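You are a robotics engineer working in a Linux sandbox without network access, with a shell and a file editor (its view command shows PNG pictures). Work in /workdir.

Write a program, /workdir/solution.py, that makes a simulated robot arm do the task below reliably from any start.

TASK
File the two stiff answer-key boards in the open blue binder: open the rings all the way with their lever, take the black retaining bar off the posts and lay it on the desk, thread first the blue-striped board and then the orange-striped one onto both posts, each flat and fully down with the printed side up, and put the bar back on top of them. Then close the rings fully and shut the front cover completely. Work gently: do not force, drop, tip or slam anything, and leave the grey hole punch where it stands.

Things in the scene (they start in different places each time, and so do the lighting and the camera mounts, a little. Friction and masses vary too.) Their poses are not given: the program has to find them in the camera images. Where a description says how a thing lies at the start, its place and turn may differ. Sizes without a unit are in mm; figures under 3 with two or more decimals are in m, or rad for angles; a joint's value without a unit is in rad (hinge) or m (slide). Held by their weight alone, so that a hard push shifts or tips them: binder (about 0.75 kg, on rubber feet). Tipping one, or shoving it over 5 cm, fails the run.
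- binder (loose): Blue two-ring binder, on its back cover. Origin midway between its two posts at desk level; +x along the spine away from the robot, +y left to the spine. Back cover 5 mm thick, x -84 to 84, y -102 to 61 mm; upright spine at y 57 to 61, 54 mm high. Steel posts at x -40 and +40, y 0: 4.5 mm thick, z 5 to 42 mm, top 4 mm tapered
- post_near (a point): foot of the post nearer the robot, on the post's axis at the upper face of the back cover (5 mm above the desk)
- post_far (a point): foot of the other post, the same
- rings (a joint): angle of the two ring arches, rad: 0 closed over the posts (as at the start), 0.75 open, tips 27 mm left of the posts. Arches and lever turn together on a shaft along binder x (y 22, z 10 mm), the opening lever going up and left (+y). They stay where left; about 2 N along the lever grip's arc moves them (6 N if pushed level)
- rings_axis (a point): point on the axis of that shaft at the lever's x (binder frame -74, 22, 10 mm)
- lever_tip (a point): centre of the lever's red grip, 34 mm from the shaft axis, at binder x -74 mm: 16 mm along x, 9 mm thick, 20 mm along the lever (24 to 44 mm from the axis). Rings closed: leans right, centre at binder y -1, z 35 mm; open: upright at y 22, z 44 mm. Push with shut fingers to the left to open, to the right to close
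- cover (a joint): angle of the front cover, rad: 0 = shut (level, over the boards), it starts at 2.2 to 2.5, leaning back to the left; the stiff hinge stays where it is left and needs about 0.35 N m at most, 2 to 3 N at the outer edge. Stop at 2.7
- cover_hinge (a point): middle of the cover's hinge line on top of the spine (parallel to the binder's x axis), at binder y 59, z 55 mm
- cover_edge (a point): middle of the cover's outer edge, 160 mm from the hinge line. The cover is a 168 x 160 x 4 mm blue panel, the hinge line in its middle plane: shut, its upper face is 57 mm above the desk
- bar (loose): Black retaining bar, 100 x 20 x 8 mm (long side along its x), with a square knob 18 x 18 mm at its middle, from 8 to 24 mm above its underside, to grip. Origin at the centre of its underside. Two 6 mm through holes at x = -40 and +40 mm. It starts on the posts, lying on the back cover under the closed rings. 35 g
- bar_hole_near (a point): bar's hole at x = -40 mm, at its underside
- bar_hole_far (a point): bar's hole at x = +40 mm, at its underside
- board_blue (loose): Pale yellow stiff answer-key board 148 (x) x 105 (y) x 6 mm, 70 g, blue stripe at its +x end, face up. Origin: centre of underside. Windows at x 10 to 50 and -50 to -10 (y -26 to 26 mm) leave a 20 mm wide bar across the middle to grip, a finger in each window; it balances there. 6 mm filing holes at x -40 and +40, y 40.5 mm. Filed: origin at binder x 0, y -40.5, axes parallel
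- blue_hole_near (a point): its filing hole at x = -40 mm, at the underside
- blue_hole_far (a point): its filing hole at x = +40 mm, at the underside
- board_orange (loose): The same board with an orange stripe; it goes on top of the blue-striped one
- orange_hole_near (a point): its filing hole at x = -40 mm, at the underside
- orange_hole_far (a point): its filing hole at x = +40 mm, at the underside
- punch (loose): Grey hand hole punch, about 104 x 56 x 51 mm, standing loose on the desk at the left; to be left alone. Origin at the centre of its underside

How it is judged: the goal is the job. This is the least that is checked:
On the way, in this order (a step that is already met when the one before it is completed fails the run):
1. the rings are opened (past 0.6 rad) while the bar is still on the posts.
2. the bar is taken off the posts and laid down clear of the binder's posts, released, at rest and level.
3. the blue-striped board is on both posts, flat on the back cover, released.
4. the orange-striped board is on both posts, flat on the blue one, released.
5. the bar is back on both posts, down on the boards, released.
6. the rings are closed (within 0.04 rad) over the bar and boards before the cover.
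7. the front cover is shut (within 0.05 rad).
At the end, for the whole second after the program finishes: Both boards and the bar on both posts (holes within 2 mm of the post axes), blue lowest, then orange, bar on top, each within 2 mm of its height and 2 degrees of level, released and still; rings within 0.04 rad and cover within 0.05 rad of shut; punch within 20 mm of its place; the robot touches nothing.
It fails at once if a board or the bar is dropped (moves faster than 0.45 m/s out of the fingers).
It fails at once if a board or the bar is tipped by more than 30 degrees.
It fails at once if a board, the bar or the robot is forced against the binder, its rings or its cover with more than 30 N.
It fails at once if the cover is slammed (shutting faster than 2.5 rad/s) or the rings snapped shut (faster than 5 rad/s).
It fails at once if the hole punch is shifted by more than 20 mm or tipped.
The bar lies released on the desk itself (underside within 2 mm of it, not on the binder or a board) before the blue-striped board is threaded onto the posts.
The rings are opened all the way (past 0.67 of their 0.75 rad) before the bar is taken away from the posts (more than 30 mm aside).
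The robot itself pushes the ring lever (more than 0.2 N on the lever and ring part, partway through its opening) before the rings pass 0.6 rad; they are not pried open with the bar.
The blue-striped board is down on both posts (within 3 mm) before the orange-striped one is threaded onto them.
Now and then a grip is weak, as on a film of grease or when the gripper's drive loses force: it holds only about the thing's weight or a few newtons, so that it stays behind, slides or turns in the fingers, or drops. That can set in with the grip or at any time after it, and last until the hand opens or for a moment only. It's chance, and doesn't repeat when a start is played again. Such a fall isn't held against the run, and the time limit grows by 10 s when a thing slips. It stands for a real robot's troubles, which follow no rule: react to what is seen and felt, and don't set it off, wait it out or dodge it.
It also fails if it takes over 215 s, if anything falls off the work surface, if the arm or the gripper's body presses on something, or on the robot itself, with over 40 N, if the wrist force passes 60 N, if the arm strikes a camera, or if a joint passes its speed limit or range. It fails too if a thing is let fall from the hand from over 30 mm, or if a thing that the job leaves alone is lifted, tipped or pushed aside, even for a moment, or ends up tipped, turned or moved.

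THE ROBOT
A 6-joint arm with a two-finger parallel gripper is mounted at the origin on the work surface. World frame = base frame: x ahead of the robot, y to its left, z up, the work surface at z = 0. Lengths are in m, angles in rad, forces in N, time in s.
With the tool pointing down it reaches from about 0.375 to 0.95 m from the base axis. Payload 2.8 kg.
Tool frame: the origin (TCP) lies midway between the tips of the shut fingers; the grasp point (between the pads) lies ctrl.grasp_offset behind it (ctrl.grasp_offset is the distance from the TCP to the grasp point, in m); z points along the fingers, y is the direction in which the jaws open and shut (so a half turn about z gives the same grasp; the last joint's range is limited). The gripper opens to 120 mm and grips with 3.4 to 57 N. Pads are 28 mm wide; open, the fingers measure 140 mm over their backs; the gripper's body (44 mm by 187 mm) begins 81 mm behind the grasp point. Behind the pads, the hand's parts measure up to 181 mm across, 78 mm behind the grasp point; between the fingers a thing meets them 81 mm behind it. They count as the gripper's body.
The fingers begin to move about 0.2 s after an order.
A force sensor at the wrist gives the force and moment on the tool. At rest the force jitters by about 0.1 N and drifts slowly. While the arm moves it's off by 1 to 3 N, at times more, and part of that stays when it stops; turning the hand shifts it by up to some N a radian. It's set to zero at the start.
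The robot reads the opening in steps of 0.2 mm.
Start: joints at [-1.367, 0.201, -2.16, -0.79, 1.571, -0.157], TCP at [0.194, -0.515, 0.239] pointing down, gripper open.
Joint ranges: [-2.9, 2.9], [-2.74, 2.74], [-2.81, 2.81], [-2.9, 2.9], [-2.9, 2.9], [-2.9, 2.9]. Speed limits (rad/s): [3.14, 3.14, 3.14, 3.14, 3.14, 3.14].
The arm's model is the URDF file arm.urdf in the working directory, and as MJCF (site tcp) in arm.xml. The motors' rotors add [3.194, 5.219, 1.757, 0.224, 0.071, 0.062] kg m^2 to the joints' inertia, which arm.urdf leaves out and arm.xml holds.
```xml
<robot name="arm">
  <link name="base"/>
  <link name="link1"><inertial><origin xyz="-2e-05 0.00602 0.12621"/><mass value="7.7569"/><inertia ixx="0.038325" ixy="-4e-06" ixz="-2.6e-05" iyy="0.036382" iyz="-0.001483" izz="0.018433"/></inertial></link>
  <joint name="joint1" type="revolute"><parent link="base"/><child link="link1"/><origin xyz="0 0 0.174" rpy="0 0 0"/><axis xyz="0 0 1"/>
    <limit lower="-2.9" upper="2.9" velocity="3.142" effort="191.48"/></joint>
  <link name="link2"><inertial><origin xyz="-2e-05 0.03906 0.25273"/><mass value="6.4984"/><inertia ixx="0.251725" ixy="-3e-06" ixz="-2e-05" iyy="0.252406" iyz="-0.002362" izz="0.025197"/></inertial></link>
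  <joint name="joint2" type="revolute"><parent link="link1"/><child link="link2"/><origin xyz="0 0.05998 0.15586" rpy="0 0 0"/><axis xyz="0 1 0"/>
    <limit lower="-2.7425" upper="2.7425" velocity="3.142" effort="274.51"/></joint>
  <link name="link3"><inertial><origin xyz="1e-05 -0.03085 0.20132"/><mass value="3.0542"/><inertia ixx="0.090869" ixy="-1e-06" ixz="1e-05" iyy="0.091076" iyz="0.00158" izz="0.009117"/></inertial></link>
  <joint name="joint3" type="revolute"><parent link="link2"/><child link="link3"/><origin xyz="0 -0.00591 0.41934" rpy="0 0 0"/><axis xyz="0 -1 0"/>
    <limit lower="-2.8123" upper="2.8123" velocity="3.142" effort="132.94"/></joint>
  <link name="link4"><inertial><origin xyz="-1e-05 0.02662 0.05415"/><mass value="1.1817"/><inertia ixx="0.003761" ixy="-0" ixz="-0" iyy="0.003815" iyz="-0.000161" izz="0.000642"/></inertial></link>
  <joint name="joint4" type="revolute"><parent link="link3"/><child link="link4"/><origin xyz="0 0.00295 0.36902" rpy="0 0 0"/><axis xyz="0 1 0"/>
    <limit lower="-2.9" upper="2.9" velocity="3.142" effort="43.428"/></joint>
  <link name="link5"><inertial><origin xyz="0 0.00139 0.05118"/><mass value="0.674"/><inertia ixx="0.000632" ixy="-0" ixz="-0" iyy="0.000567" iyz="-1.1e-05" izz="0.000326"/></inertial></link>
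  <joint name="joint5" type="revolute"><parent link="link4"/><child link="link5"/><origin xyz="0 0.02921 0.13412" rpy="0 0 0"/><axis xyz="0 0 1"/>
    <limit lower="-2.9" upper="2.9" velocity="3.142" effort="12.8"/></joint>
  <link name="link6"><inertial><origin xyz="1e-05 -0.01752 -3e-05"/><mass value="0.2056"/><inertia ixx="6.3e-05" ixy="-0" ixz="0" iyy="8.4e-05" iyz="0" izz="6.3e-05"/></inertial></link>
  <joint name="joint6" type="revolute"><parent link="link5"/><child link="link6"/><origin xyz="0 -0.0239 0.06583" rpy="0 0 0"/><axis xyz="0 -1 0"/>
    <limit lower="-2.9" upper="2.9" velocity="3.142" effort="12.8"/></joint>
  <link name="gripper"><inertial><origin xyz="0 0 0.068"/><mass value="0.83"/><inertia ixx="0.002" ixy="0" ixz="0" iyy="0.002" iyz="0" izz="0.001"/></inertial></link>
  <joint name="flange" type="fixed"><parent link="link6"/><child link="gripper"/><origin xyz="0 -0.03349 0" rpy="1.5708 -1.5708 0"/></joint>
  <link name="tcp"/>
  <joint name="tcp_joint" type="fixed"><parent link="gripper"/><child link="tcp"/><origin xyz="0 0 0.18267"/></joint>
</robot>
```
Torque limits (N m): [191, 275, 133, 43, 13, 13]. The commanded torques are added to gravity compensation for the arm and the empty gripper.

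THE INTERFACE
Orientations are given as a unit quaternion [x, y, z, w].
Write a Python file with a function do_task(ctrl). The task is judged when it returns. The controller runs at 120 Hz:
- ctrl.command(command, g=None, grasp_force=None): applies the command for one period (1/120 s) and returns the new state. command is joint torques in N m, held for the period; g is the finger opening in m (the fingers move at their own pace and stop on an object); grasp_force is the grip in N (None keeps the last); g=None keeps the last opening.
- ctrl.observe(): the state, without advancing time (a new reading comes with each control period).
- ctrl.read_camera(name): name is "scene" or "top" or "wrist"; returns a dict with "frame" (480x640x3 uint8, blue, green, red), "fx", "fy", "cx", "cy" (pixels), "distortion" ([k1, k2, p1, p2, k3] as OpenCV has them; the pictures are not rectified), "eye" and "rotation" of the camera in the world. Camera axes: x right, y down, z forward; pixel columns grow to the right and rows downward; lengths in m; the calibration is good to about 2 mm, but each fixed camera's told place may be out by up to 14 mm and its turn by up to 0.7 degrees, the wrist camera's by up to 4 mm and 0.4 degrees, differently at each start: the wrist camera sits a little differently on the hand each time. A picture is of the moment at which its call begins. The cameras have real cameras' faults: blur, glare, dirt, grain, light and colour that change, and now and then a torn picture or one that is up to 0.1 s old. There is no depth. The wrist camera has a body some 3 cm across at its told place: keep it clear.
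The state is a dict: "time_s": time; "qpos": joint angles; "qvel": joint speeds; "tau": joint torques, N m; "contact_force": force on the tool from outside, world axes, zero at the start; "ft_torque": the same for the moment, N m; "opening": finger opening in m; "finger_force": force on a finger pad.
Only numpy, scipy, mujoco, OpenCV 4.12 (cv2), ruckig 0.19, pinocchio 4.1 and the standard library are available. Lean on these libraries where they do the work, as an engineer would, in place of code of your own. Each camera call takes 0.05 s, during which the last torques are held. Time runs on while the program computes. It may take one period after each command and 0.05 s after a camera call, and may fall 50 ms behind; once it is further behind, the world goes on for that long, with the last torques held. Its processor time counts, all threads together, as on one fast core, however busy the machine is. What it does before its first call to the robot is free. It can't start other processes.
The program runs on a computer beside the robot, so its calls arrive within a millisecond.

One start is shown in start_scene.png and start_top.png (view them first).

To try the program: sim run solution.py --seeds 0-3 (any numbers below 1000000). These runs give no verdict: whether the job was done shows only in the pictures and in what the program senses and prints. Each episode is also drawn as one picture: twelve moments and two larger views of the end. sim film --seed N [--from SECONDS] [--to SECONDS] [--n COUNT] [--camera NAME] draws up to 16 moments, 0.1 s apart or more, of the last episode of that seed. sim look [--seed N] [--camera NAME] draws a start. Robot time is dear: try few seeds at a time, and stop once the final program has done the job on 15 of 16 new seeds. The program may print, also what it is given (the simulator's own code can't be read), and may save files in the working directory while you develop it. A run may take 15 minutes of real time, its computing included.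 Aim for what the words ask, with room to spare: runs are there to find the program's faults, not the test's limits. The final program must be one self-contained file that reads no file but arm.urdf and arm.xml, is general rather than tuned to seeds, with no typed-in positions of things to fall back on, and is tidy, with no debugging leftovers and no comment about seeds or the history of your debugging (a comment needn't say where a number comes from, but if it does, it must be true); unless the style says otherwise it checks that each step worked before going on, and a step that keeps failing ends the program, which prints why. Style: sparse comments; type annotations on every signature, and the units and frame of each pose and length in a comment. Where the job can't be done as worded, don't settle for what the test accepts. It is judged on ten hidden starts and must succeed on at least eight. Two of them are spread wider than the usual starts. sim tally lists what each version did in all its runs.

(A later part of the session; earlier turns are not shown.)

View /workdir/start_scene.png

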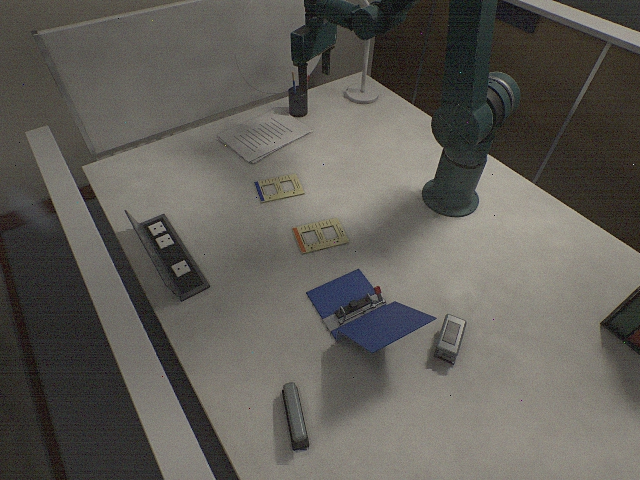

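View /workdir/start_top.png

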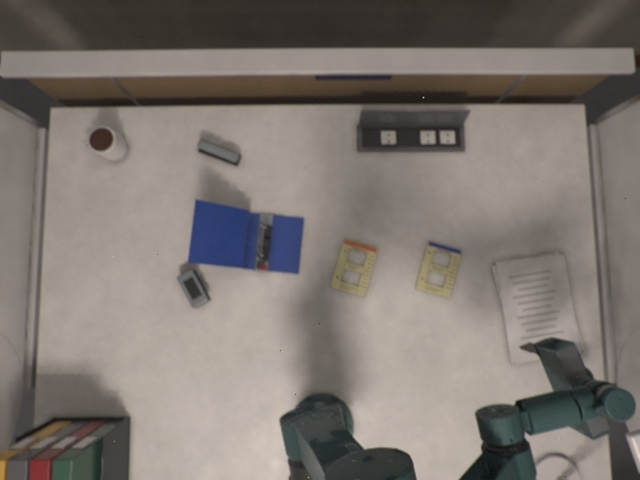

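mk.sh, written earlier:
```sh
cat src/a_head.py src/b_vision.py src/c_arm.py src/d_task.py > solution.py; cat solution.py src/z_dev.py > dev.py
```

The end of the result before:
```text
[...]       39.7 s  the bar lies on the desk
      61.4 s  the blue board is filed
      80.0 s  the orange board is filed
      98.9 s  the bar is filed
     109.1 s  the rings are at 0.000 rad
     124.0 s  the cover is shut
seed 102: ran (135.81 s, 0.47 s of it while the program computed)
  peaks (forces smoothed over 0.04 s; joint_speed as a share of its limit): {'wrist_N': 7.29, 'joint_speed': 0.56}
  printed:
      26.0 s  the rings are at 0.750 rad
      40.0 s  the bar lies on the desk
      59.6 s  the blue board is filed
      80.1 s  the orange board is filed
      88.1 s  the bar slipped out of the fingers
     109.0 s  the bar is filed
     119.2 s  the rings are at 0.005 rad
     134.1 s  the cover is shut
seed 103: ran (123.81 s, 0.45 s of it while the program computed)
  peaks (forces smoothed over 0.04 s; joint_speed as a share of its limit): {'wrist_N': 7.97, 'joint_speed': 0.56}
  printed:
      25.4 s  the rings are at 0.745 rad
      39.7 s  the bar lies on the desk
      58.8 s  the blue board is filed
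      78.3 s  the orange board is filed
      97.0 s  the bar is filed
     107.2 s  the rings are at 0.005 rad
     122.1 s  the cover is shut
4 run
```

```bash
cd /workdir; sim run solution.py --seeds 104-109 | grep -v drawn
```

```text
seed 104: ran (125.13 s, 0.47 s of it while the program computed)
  peaks (forces smoothed over 0.04 s; joint_speed as a share of its limit): {'wrist_N': 7.96, 'joint_speed': 0.56}
  printed:
      25.9 s  the rings are at 0.740 rad
      40.0 s  the bar lies on the desk
      61.3 s  the blue board is filed
      79.5 s  the orange board is filed
      98.2 s  the bar is filed
     108.5 s  the rings are at -0.005 rad
     123.4 s  the cover is shut
seed 105: ran (125.64 s, 0.5 s of it while the program computed)
  peaks (forces smoothed over 0.04 s; joint_speed as a share of its limit): {'wrist_N': 7.24, 'joint_speed': 0.56}
  printed:
      25.8 s  the rings are at 0.745 rad
      39.9 s  the bar lies on the desk
      59.9 s  the blue board is filed
      80.2 s  the orange board is filed
      98.8 s  the bar is filed
     109.0 s  the rings are at -0.005 rad
     123.9 s  the cover is shut
seed 106: ran (125.08 s, 0.5 s of it while the program computed)
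  peaks (forces smoothed over 0.04 s; joint_speed as a share of its limit): {'wrist_N': 7.84, 'joint_speed': 0.56}
  printed:
      25.6 s  the rings are at 0.740 rad
      39.7 s  the bar lies on the desk
      61.2 s  the blue board is filed
      79.4 s  the orange board is filed
      98.1 s  the bar is filed
     108.5 s  the rings are at 0.005 rad
     123.4 s  the cover is shut
seed 107: ran (125.42 s, 0.42 s of it while the program computed)
  peaks (forces smoothed over 0.04 s; joint_speed as a share of its limit): {'wrist_N': 6.55, 'joint_speed': 0.56}
  printed:
      25.2 s  the rings are at 0.745 rad
      39.3 s  the bar lies on the desk
      61.4 s  the blue board is filed
      79.8 s  the orange board is filed
      98.6 s  the bar is filed
     108.8 s  the rings are at 0.005 rad
     123.7 s  the cover is shut
seed 108: ran (127.25 s, 0.49 s of it while the program computed)
  peaks (forces smoothed over 0.04 s; joint_speed as a share of its limit): {'wrist_N': 8.13, 'joint_speed': 0.56}
  printed:
      25.9 s  the rings are at 0.750 rad
      40.0 s  the bar lies on the desk
      60.2 s  the blue board is filed
      81.5 s  the orange board is filed
     100.4 s  the bar is filed
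     110.7 s  the rings are at 0.005 rad
     125.5 s  the cover is shut
seed 109: ran (137.08 s, 0.49 s of it while the program computed)
  peaks (forces smoothed over 0.04 s; joint_speed as a share of its limit): {'wrist_N': 7.66, 'joint_speed': 0.56}
  printed:
      26.0 s  the rings are at 0.755 rad
      40.1 s  the bar lies on the desk
      62.6 s  the blue board is filed
      81.6 s  the orange board is filed
      89.5 s  the bar slipped out of the fingers
     110.1 s  the bar is filed
     120.5 s  the rings are at 0.005 rad
     135.4 s  the cover is shut
6 run
```

```bash
cd /workdir; sim run solution.py --seeds 110-115 | grep -v drawn; python3 - <<'E'
import cv2,glob,numpy as np
I=[cv2.resize(cv2.imread(sorted(glob.glob(f'pics/film_*_{s}.png'))[-1])[675:],None,fx=.5,fy=.5,interpolation=cv2.INTER_AREA) for s in range(100,116)]
I+=[I[0]*0]*2
cv2.imwrite('m.png',np.vstack([np.hstack(I[k:k+3]) for k in range(0,18,3)]))
E
```

View /workdir/m.png

```text
seed 110: ran (137.17 s, 0.5 s of it while the program computed)
  peaks (forces smoothed over 0.04 s; joint_speed as a share of its limit): {'wrist_N': 7.04, 'joint_speed': 0.56}
  printed:
      25.6 s  the rings are at 0.745 rad
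      30.5 s  the bar slipped out of the fingers
      33.0 s  looking for the bar
      50.2 s  the bar lies on the desk
      72.6 s  the blue board is filed
      91.5 s  the orange board is filed
     110.2 s  the bar is filed
     120.5 s  the rings are at 0.000 rad
     135.5 s  the cover is shut
seed 111: ran (124.09 s, 0.42 s of it while the program computed)
  peaks (forces smoothed over 0.04 s; joint_speed as a share of its limit): {'wrist_N': 7.32, 'joint_speed': 0.56}
  printed:
      25.1 s  the rings are at 0.740 rad
      39.2 s  the bar lies on the desk
      60.7 s  the blue board is filed
      78.7 s  the orange board is filed
      97.3 s  the bar is filed
     107.5 s  the rings are at 0.000 rad
     122.4 s  the cover is shut
seed 112: ran (125.0 s, 0.49 s of it while the program computed)
  peaks (forces smoothed over 0.04 s; joint_speed as a share of its limit): {'wrist_N': 7.16, 'joint_speed': 0.56}
  printed:
      26.0 s  the rings are at 0.740 rad
      40.0 s  the bar lies on the desk
      59.5 s  the blue board is filed
      79.5 s  the orange board is filed
      98.2 s  the bar is filed
     108.4 s  the rings are at 0.000 rad
     123.3 s  the cover is shut
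seed 113: ran (136.37 s, 0.48 s of it while the program computed)
  peaks (forces smoothed over 0.04 s; joint_speed as a share of its limit): {'wrist_N': 7.25, 'joint_speed': 0.56}
  printed:
      25.7 s  the rings are at 0.745 rad
      39.8 s  the bar lies on the desk
      59.5 s  the blue board is filed
      67.8 s  the orange board slipped out of the fingers
      90.8 s  the orange board is filed
     109.5 s  the bar is filed
     119.8 s  the rings are at 0.000 rad
     134.7 s  the cover is shut
seed 114: ran (124.76 s, 0.43 s of it while the program computed)
  peaks (forces smoothed over 0.04 s; joint_speed as a share of its limit): {'wrist_N': 6.8, 'joint_speed': 0.56}
  printed:
      25.6 s  the rings are at 0.760 rad
      39.6 s  the bar lies on the desk
      59.1 s  the blue board is filed
      78.9 s  the orange board is filed
      97.9 s  the bar is filed
     108.2 s  the rings are at 0.000 rad
     123.0 s  the cover is shut
seed 115: ran (126.08 s, 0.46 s of it while the program computed)
  peaks (forces smoothed over 0.04 s; joint_speed as a share of its limit): {'wrist_N': 7.12, 'joint_speed': 0.56}
  printed:
      25.6 s  the rings are at 0.750 rad
      39.7 s  the bar lies on the desk
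      61.5 s  the blue board is filed
      80.3 s  the orange board is filed
      99.3 s  the bar is filed
     109.6 s  the rings are at 0.000 rad
     124.4 s  the cover is shut
6 run
```

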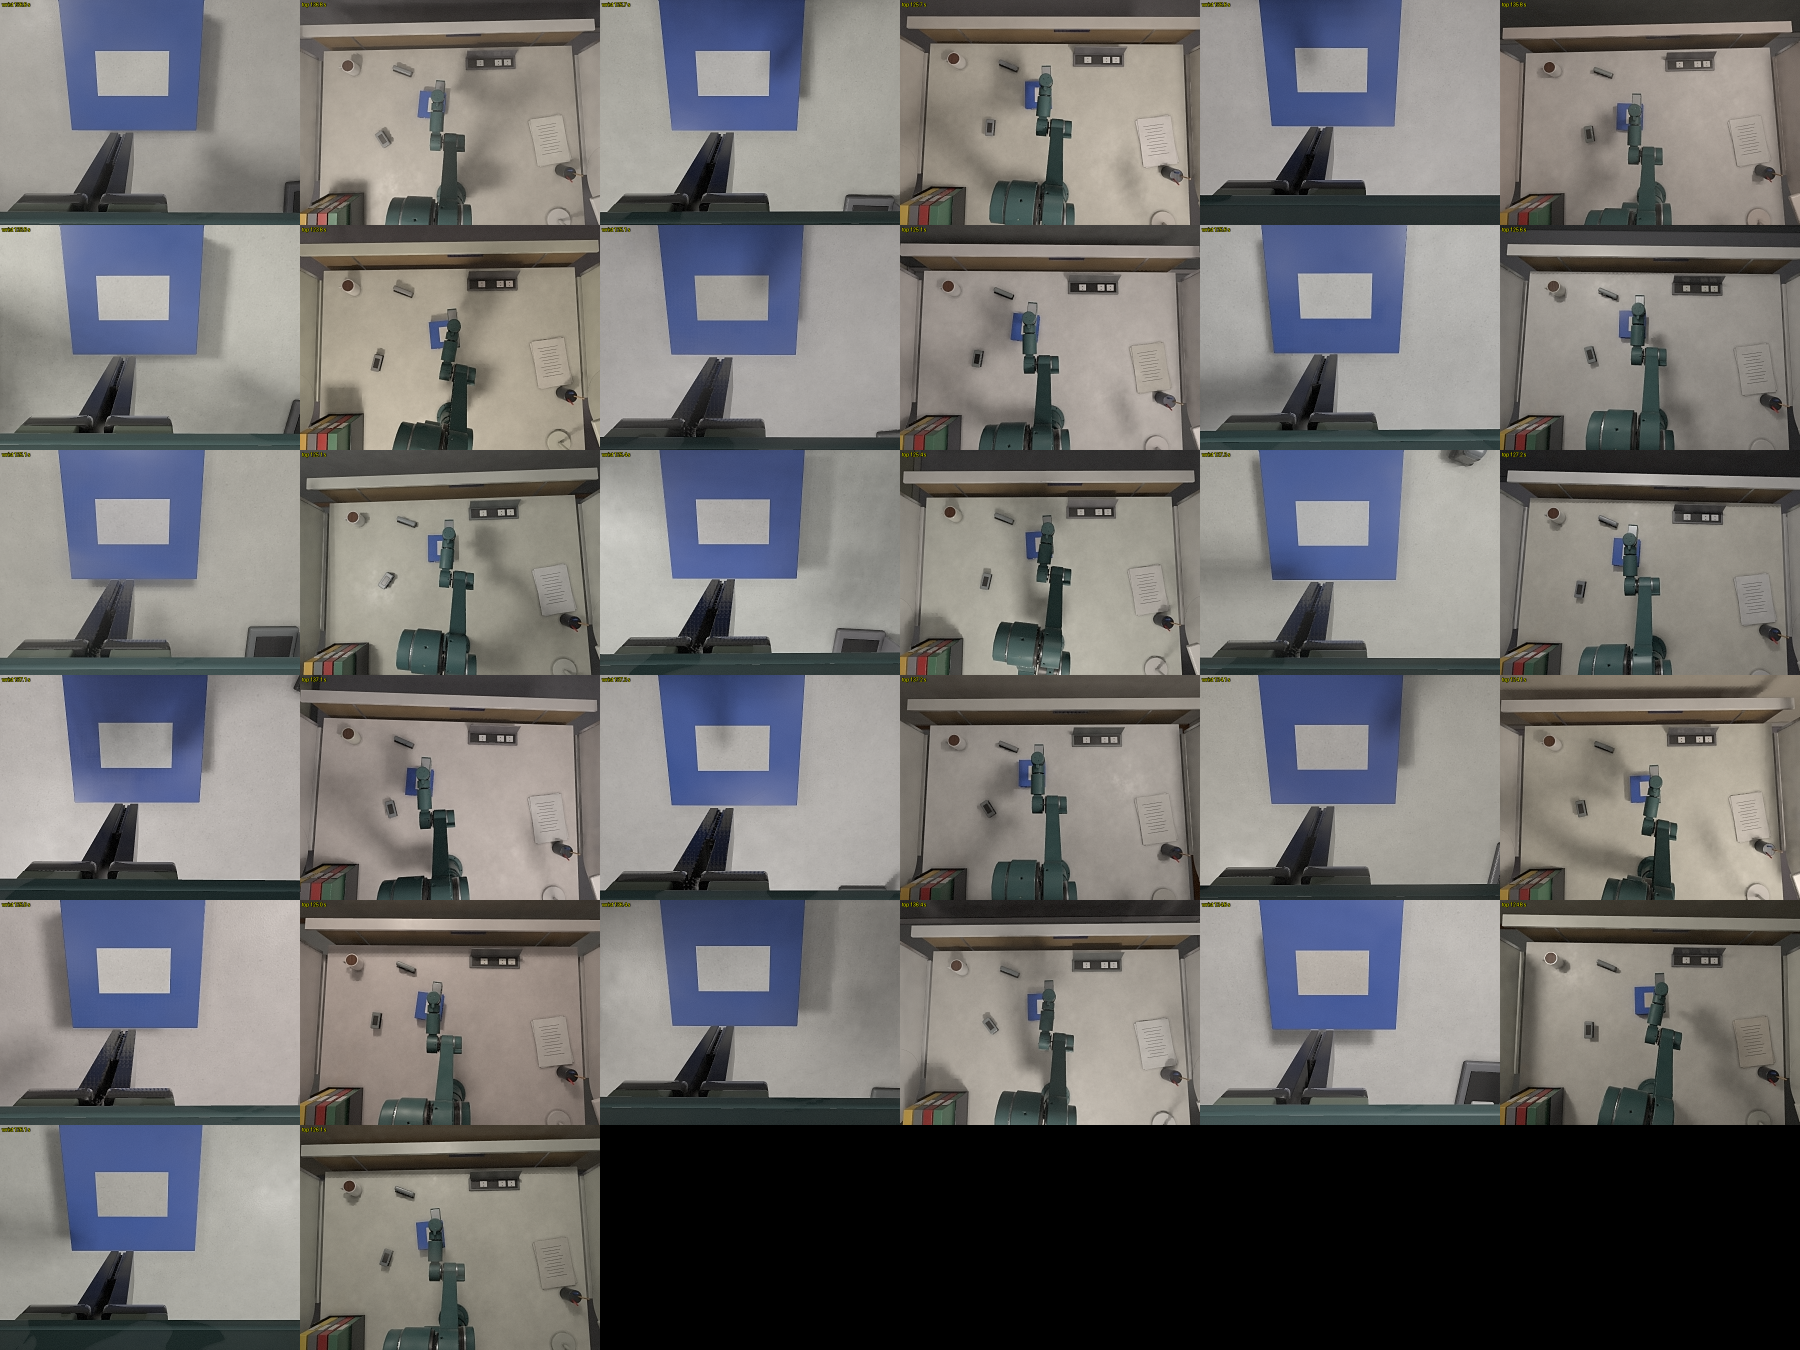

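```bash
cd /workdir; python3 - <<'E'
import subprocess,cv2,numpy as np
T=[120.2,109.1,119.2,107.2,108.5,109,108.5,108.8,110.7,120.5,120.5,107.5,108.4,119.8,108.2,109.6];I=[]
for s,t in zip(range(100,116),T):
    o=subprocess.run(f'sim film --seed {s} --from {t-.4} --to {t-.2} --n 1 --camera wrist',shell=True,capture_output=True,text=True).stdout
    im=cv2.imread(o.split()[-1]); h,w=im.shape[:2]; I.append(cv2.resize(im[:,:min(w,h*4//3)],(480,360)))
print(im.shape)
cv2.imwrite('m.png',np.vstack([np.hstack(I[k:k+4]) for k in range(0,16,4)]))
E
cp $(sim film --seed 114 --from 109 --to 122 --n 12 --camera scene | awk '{print $NF}') m2.png; sim tally; grep -nE "seed|pickle|open\(" solution.py; mkdir -p dev_files; mv p0.py p1.py a?.py t?.py v?.py dv.py show.py lp.py plot.py fake.py inj.py lev.py dev.py mk.sh top2.txt src d m3.png dev_files/; ls
```

View /workdir/m.png

View /workdir/m2.png

```text
(450, 1200, 3)
versions 1-1: 1 runs
version 2, p1.py: 1 runs, on seeds 0; peak wrist force 2 N, highest fall 0 mm, largest shift of a thing to be left alone 0 mm
version 3, dev.py: 1 runs, on seeds 0; peak wrist force 17 N, highest fall 0 mm, largest shift of a thing to be left alone 0 mm
version 4, dev.py: 1 runs, on seeds 1; peak wrist force 9 N, highest fall 0 mm, largest shift of a thing to be left alone 0 mm
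version 5, dev.py: 1 runs, on seeds 2; peak wrist force 11 N, highest fall 0 mm, largest shift of a thing to be left alone 0 mm
version 6, dev.py: 1 runs, on seeds 2; peak wrist force 12 N, highest fall 0 mm, largest shift of a thing to be left alone 0 mm
version 7, inj.py: 1 runs, on seeds 16; peak wrist force 8 N, highest fall 16 mm, largest shift of a thing to be left alone 0 mm
version 8, dev.py: 4 runs, on seeds 3-6; peak wrist force 8 N, highest fall 0 mm, largest shift of a thing to be left alone 0 mm
version 9, dev.py: 4 runs, on seeds 3,11,14,18; peak wrist force 8 N, highest fall 0 mm, largest shift of a thing to be left alone 0 mm
version 10, inj.py: 1 runs, on seeds 7; peak wrist force 7 N, highest fall 27 mm, largest shift of a thing to be left alone 0 mm
version 11, lev.py: 2 runs, on seeds 7,16; peak wrist force 7 N, highest fall 0 mm, largest shift of a thing to be left alone 0 mm
version 12, inj.py: 1 runs, on seeds 18; peak wrist force 7 N, highest fall 10 mm, largest shift of a thing to be left alone 0 mm
version 13, solution.py as it stands: 16 runs, on seeds 100-115; peak wrist force 8 N, highest fall 0 mm, largest shift of a thing to be left alone 0 mm
arm.urdf
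arm.xml
dev_files
m.png
m2.png
pics
solution.py
start_scene.png
start_top.png
```

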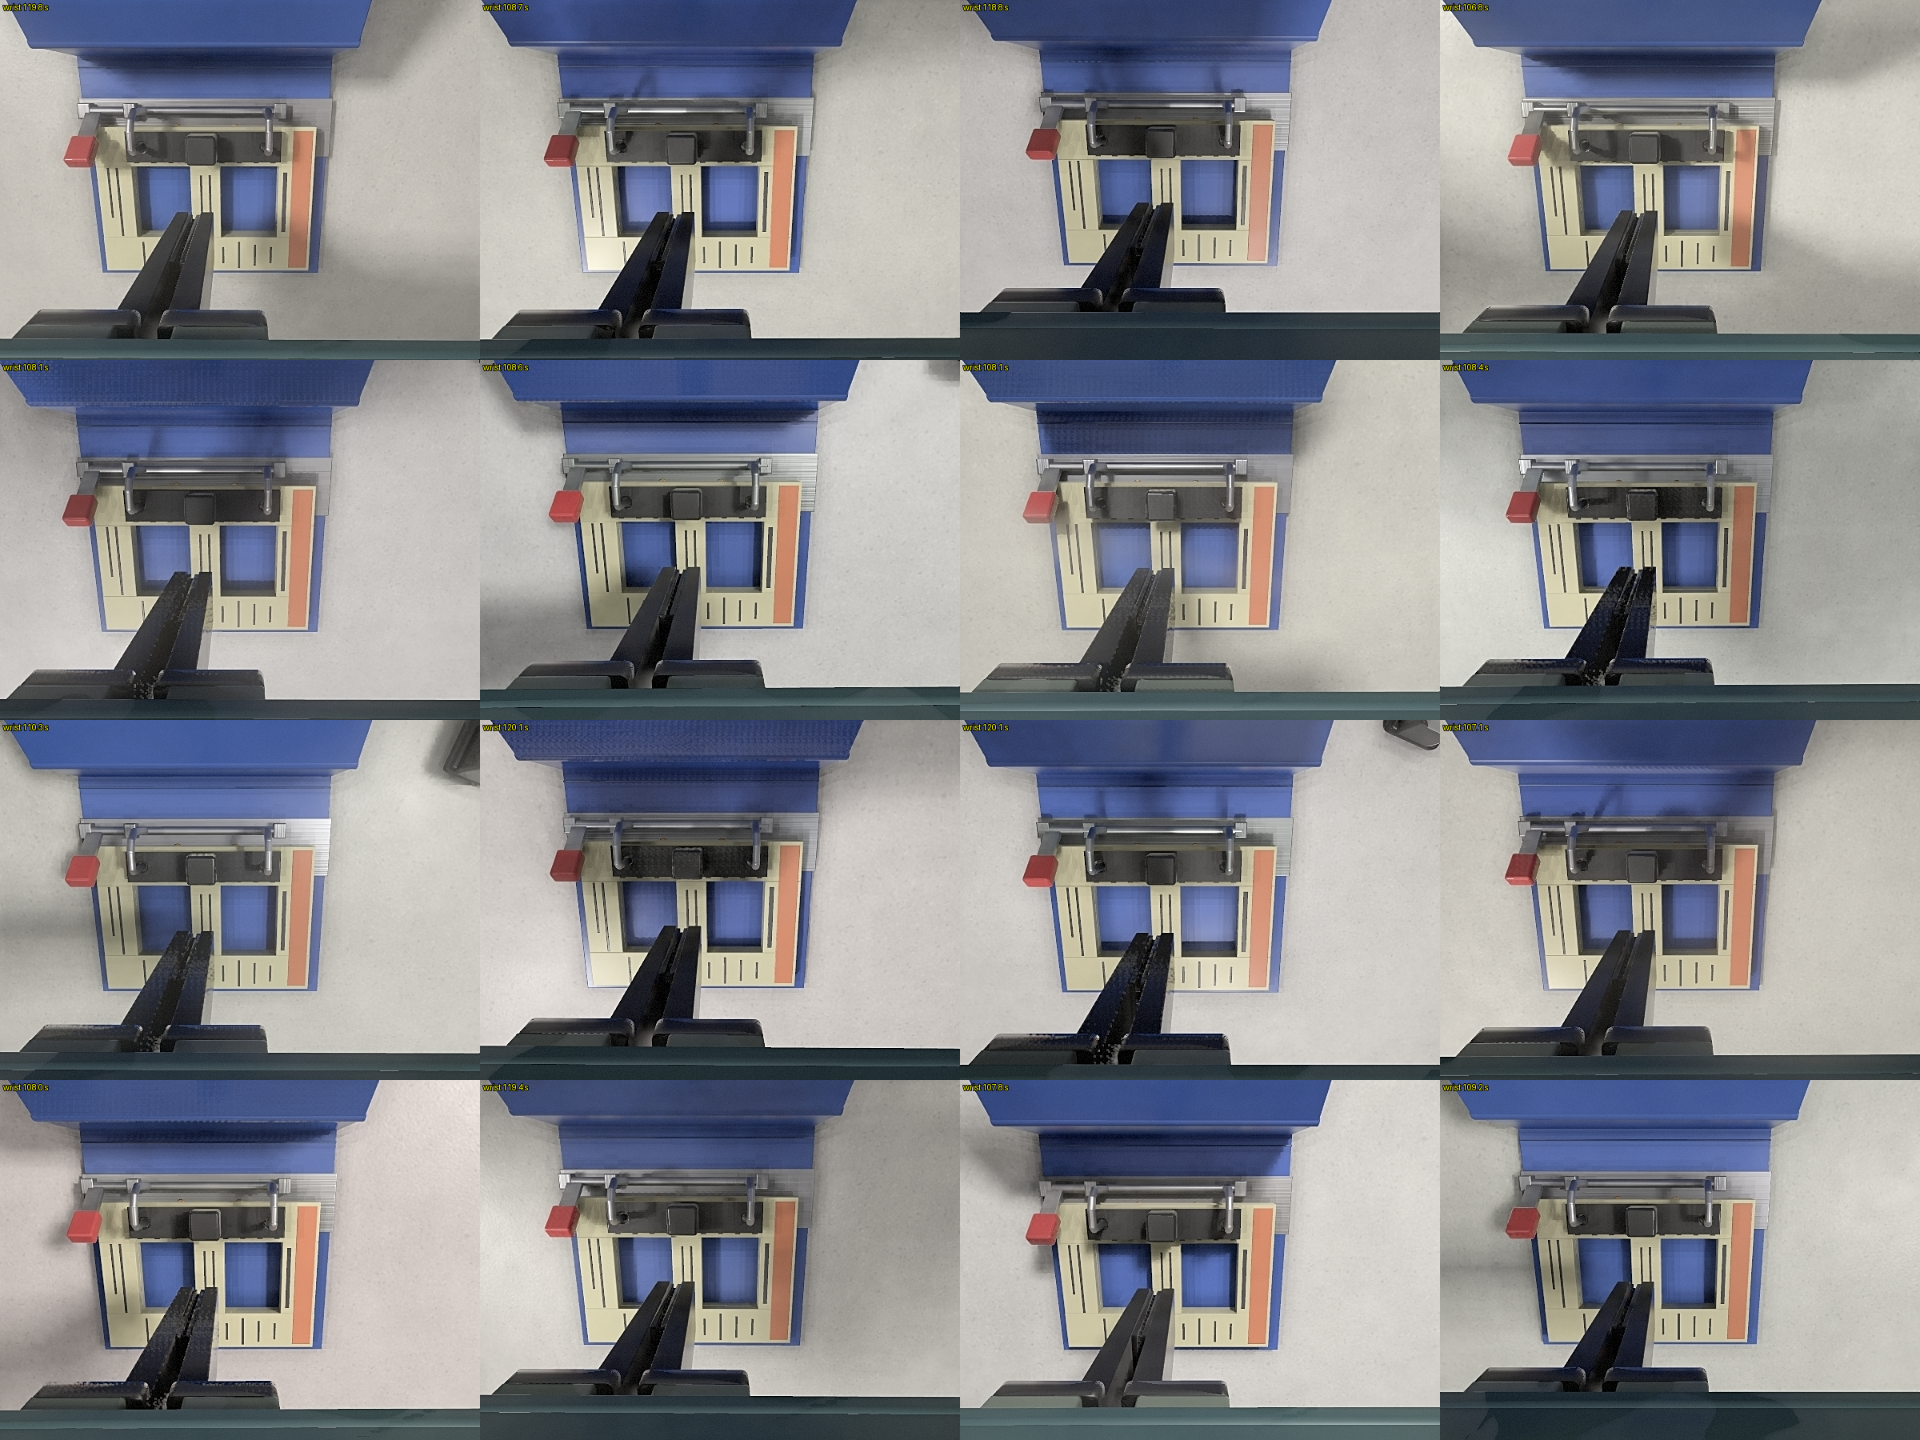

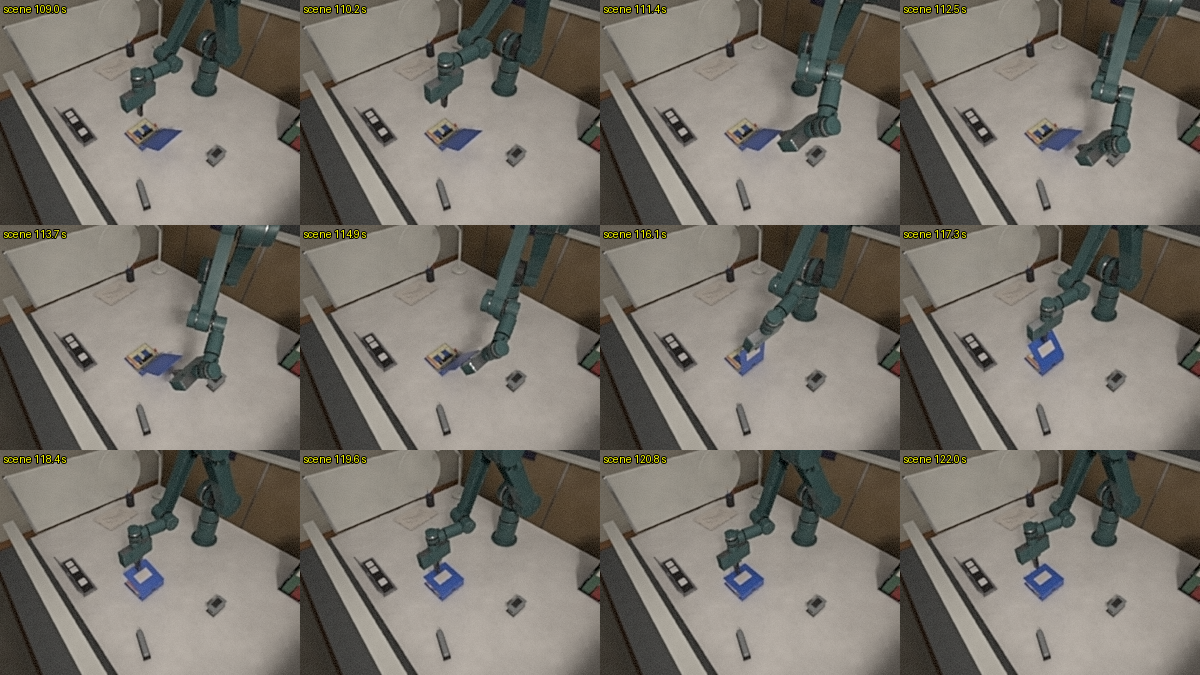

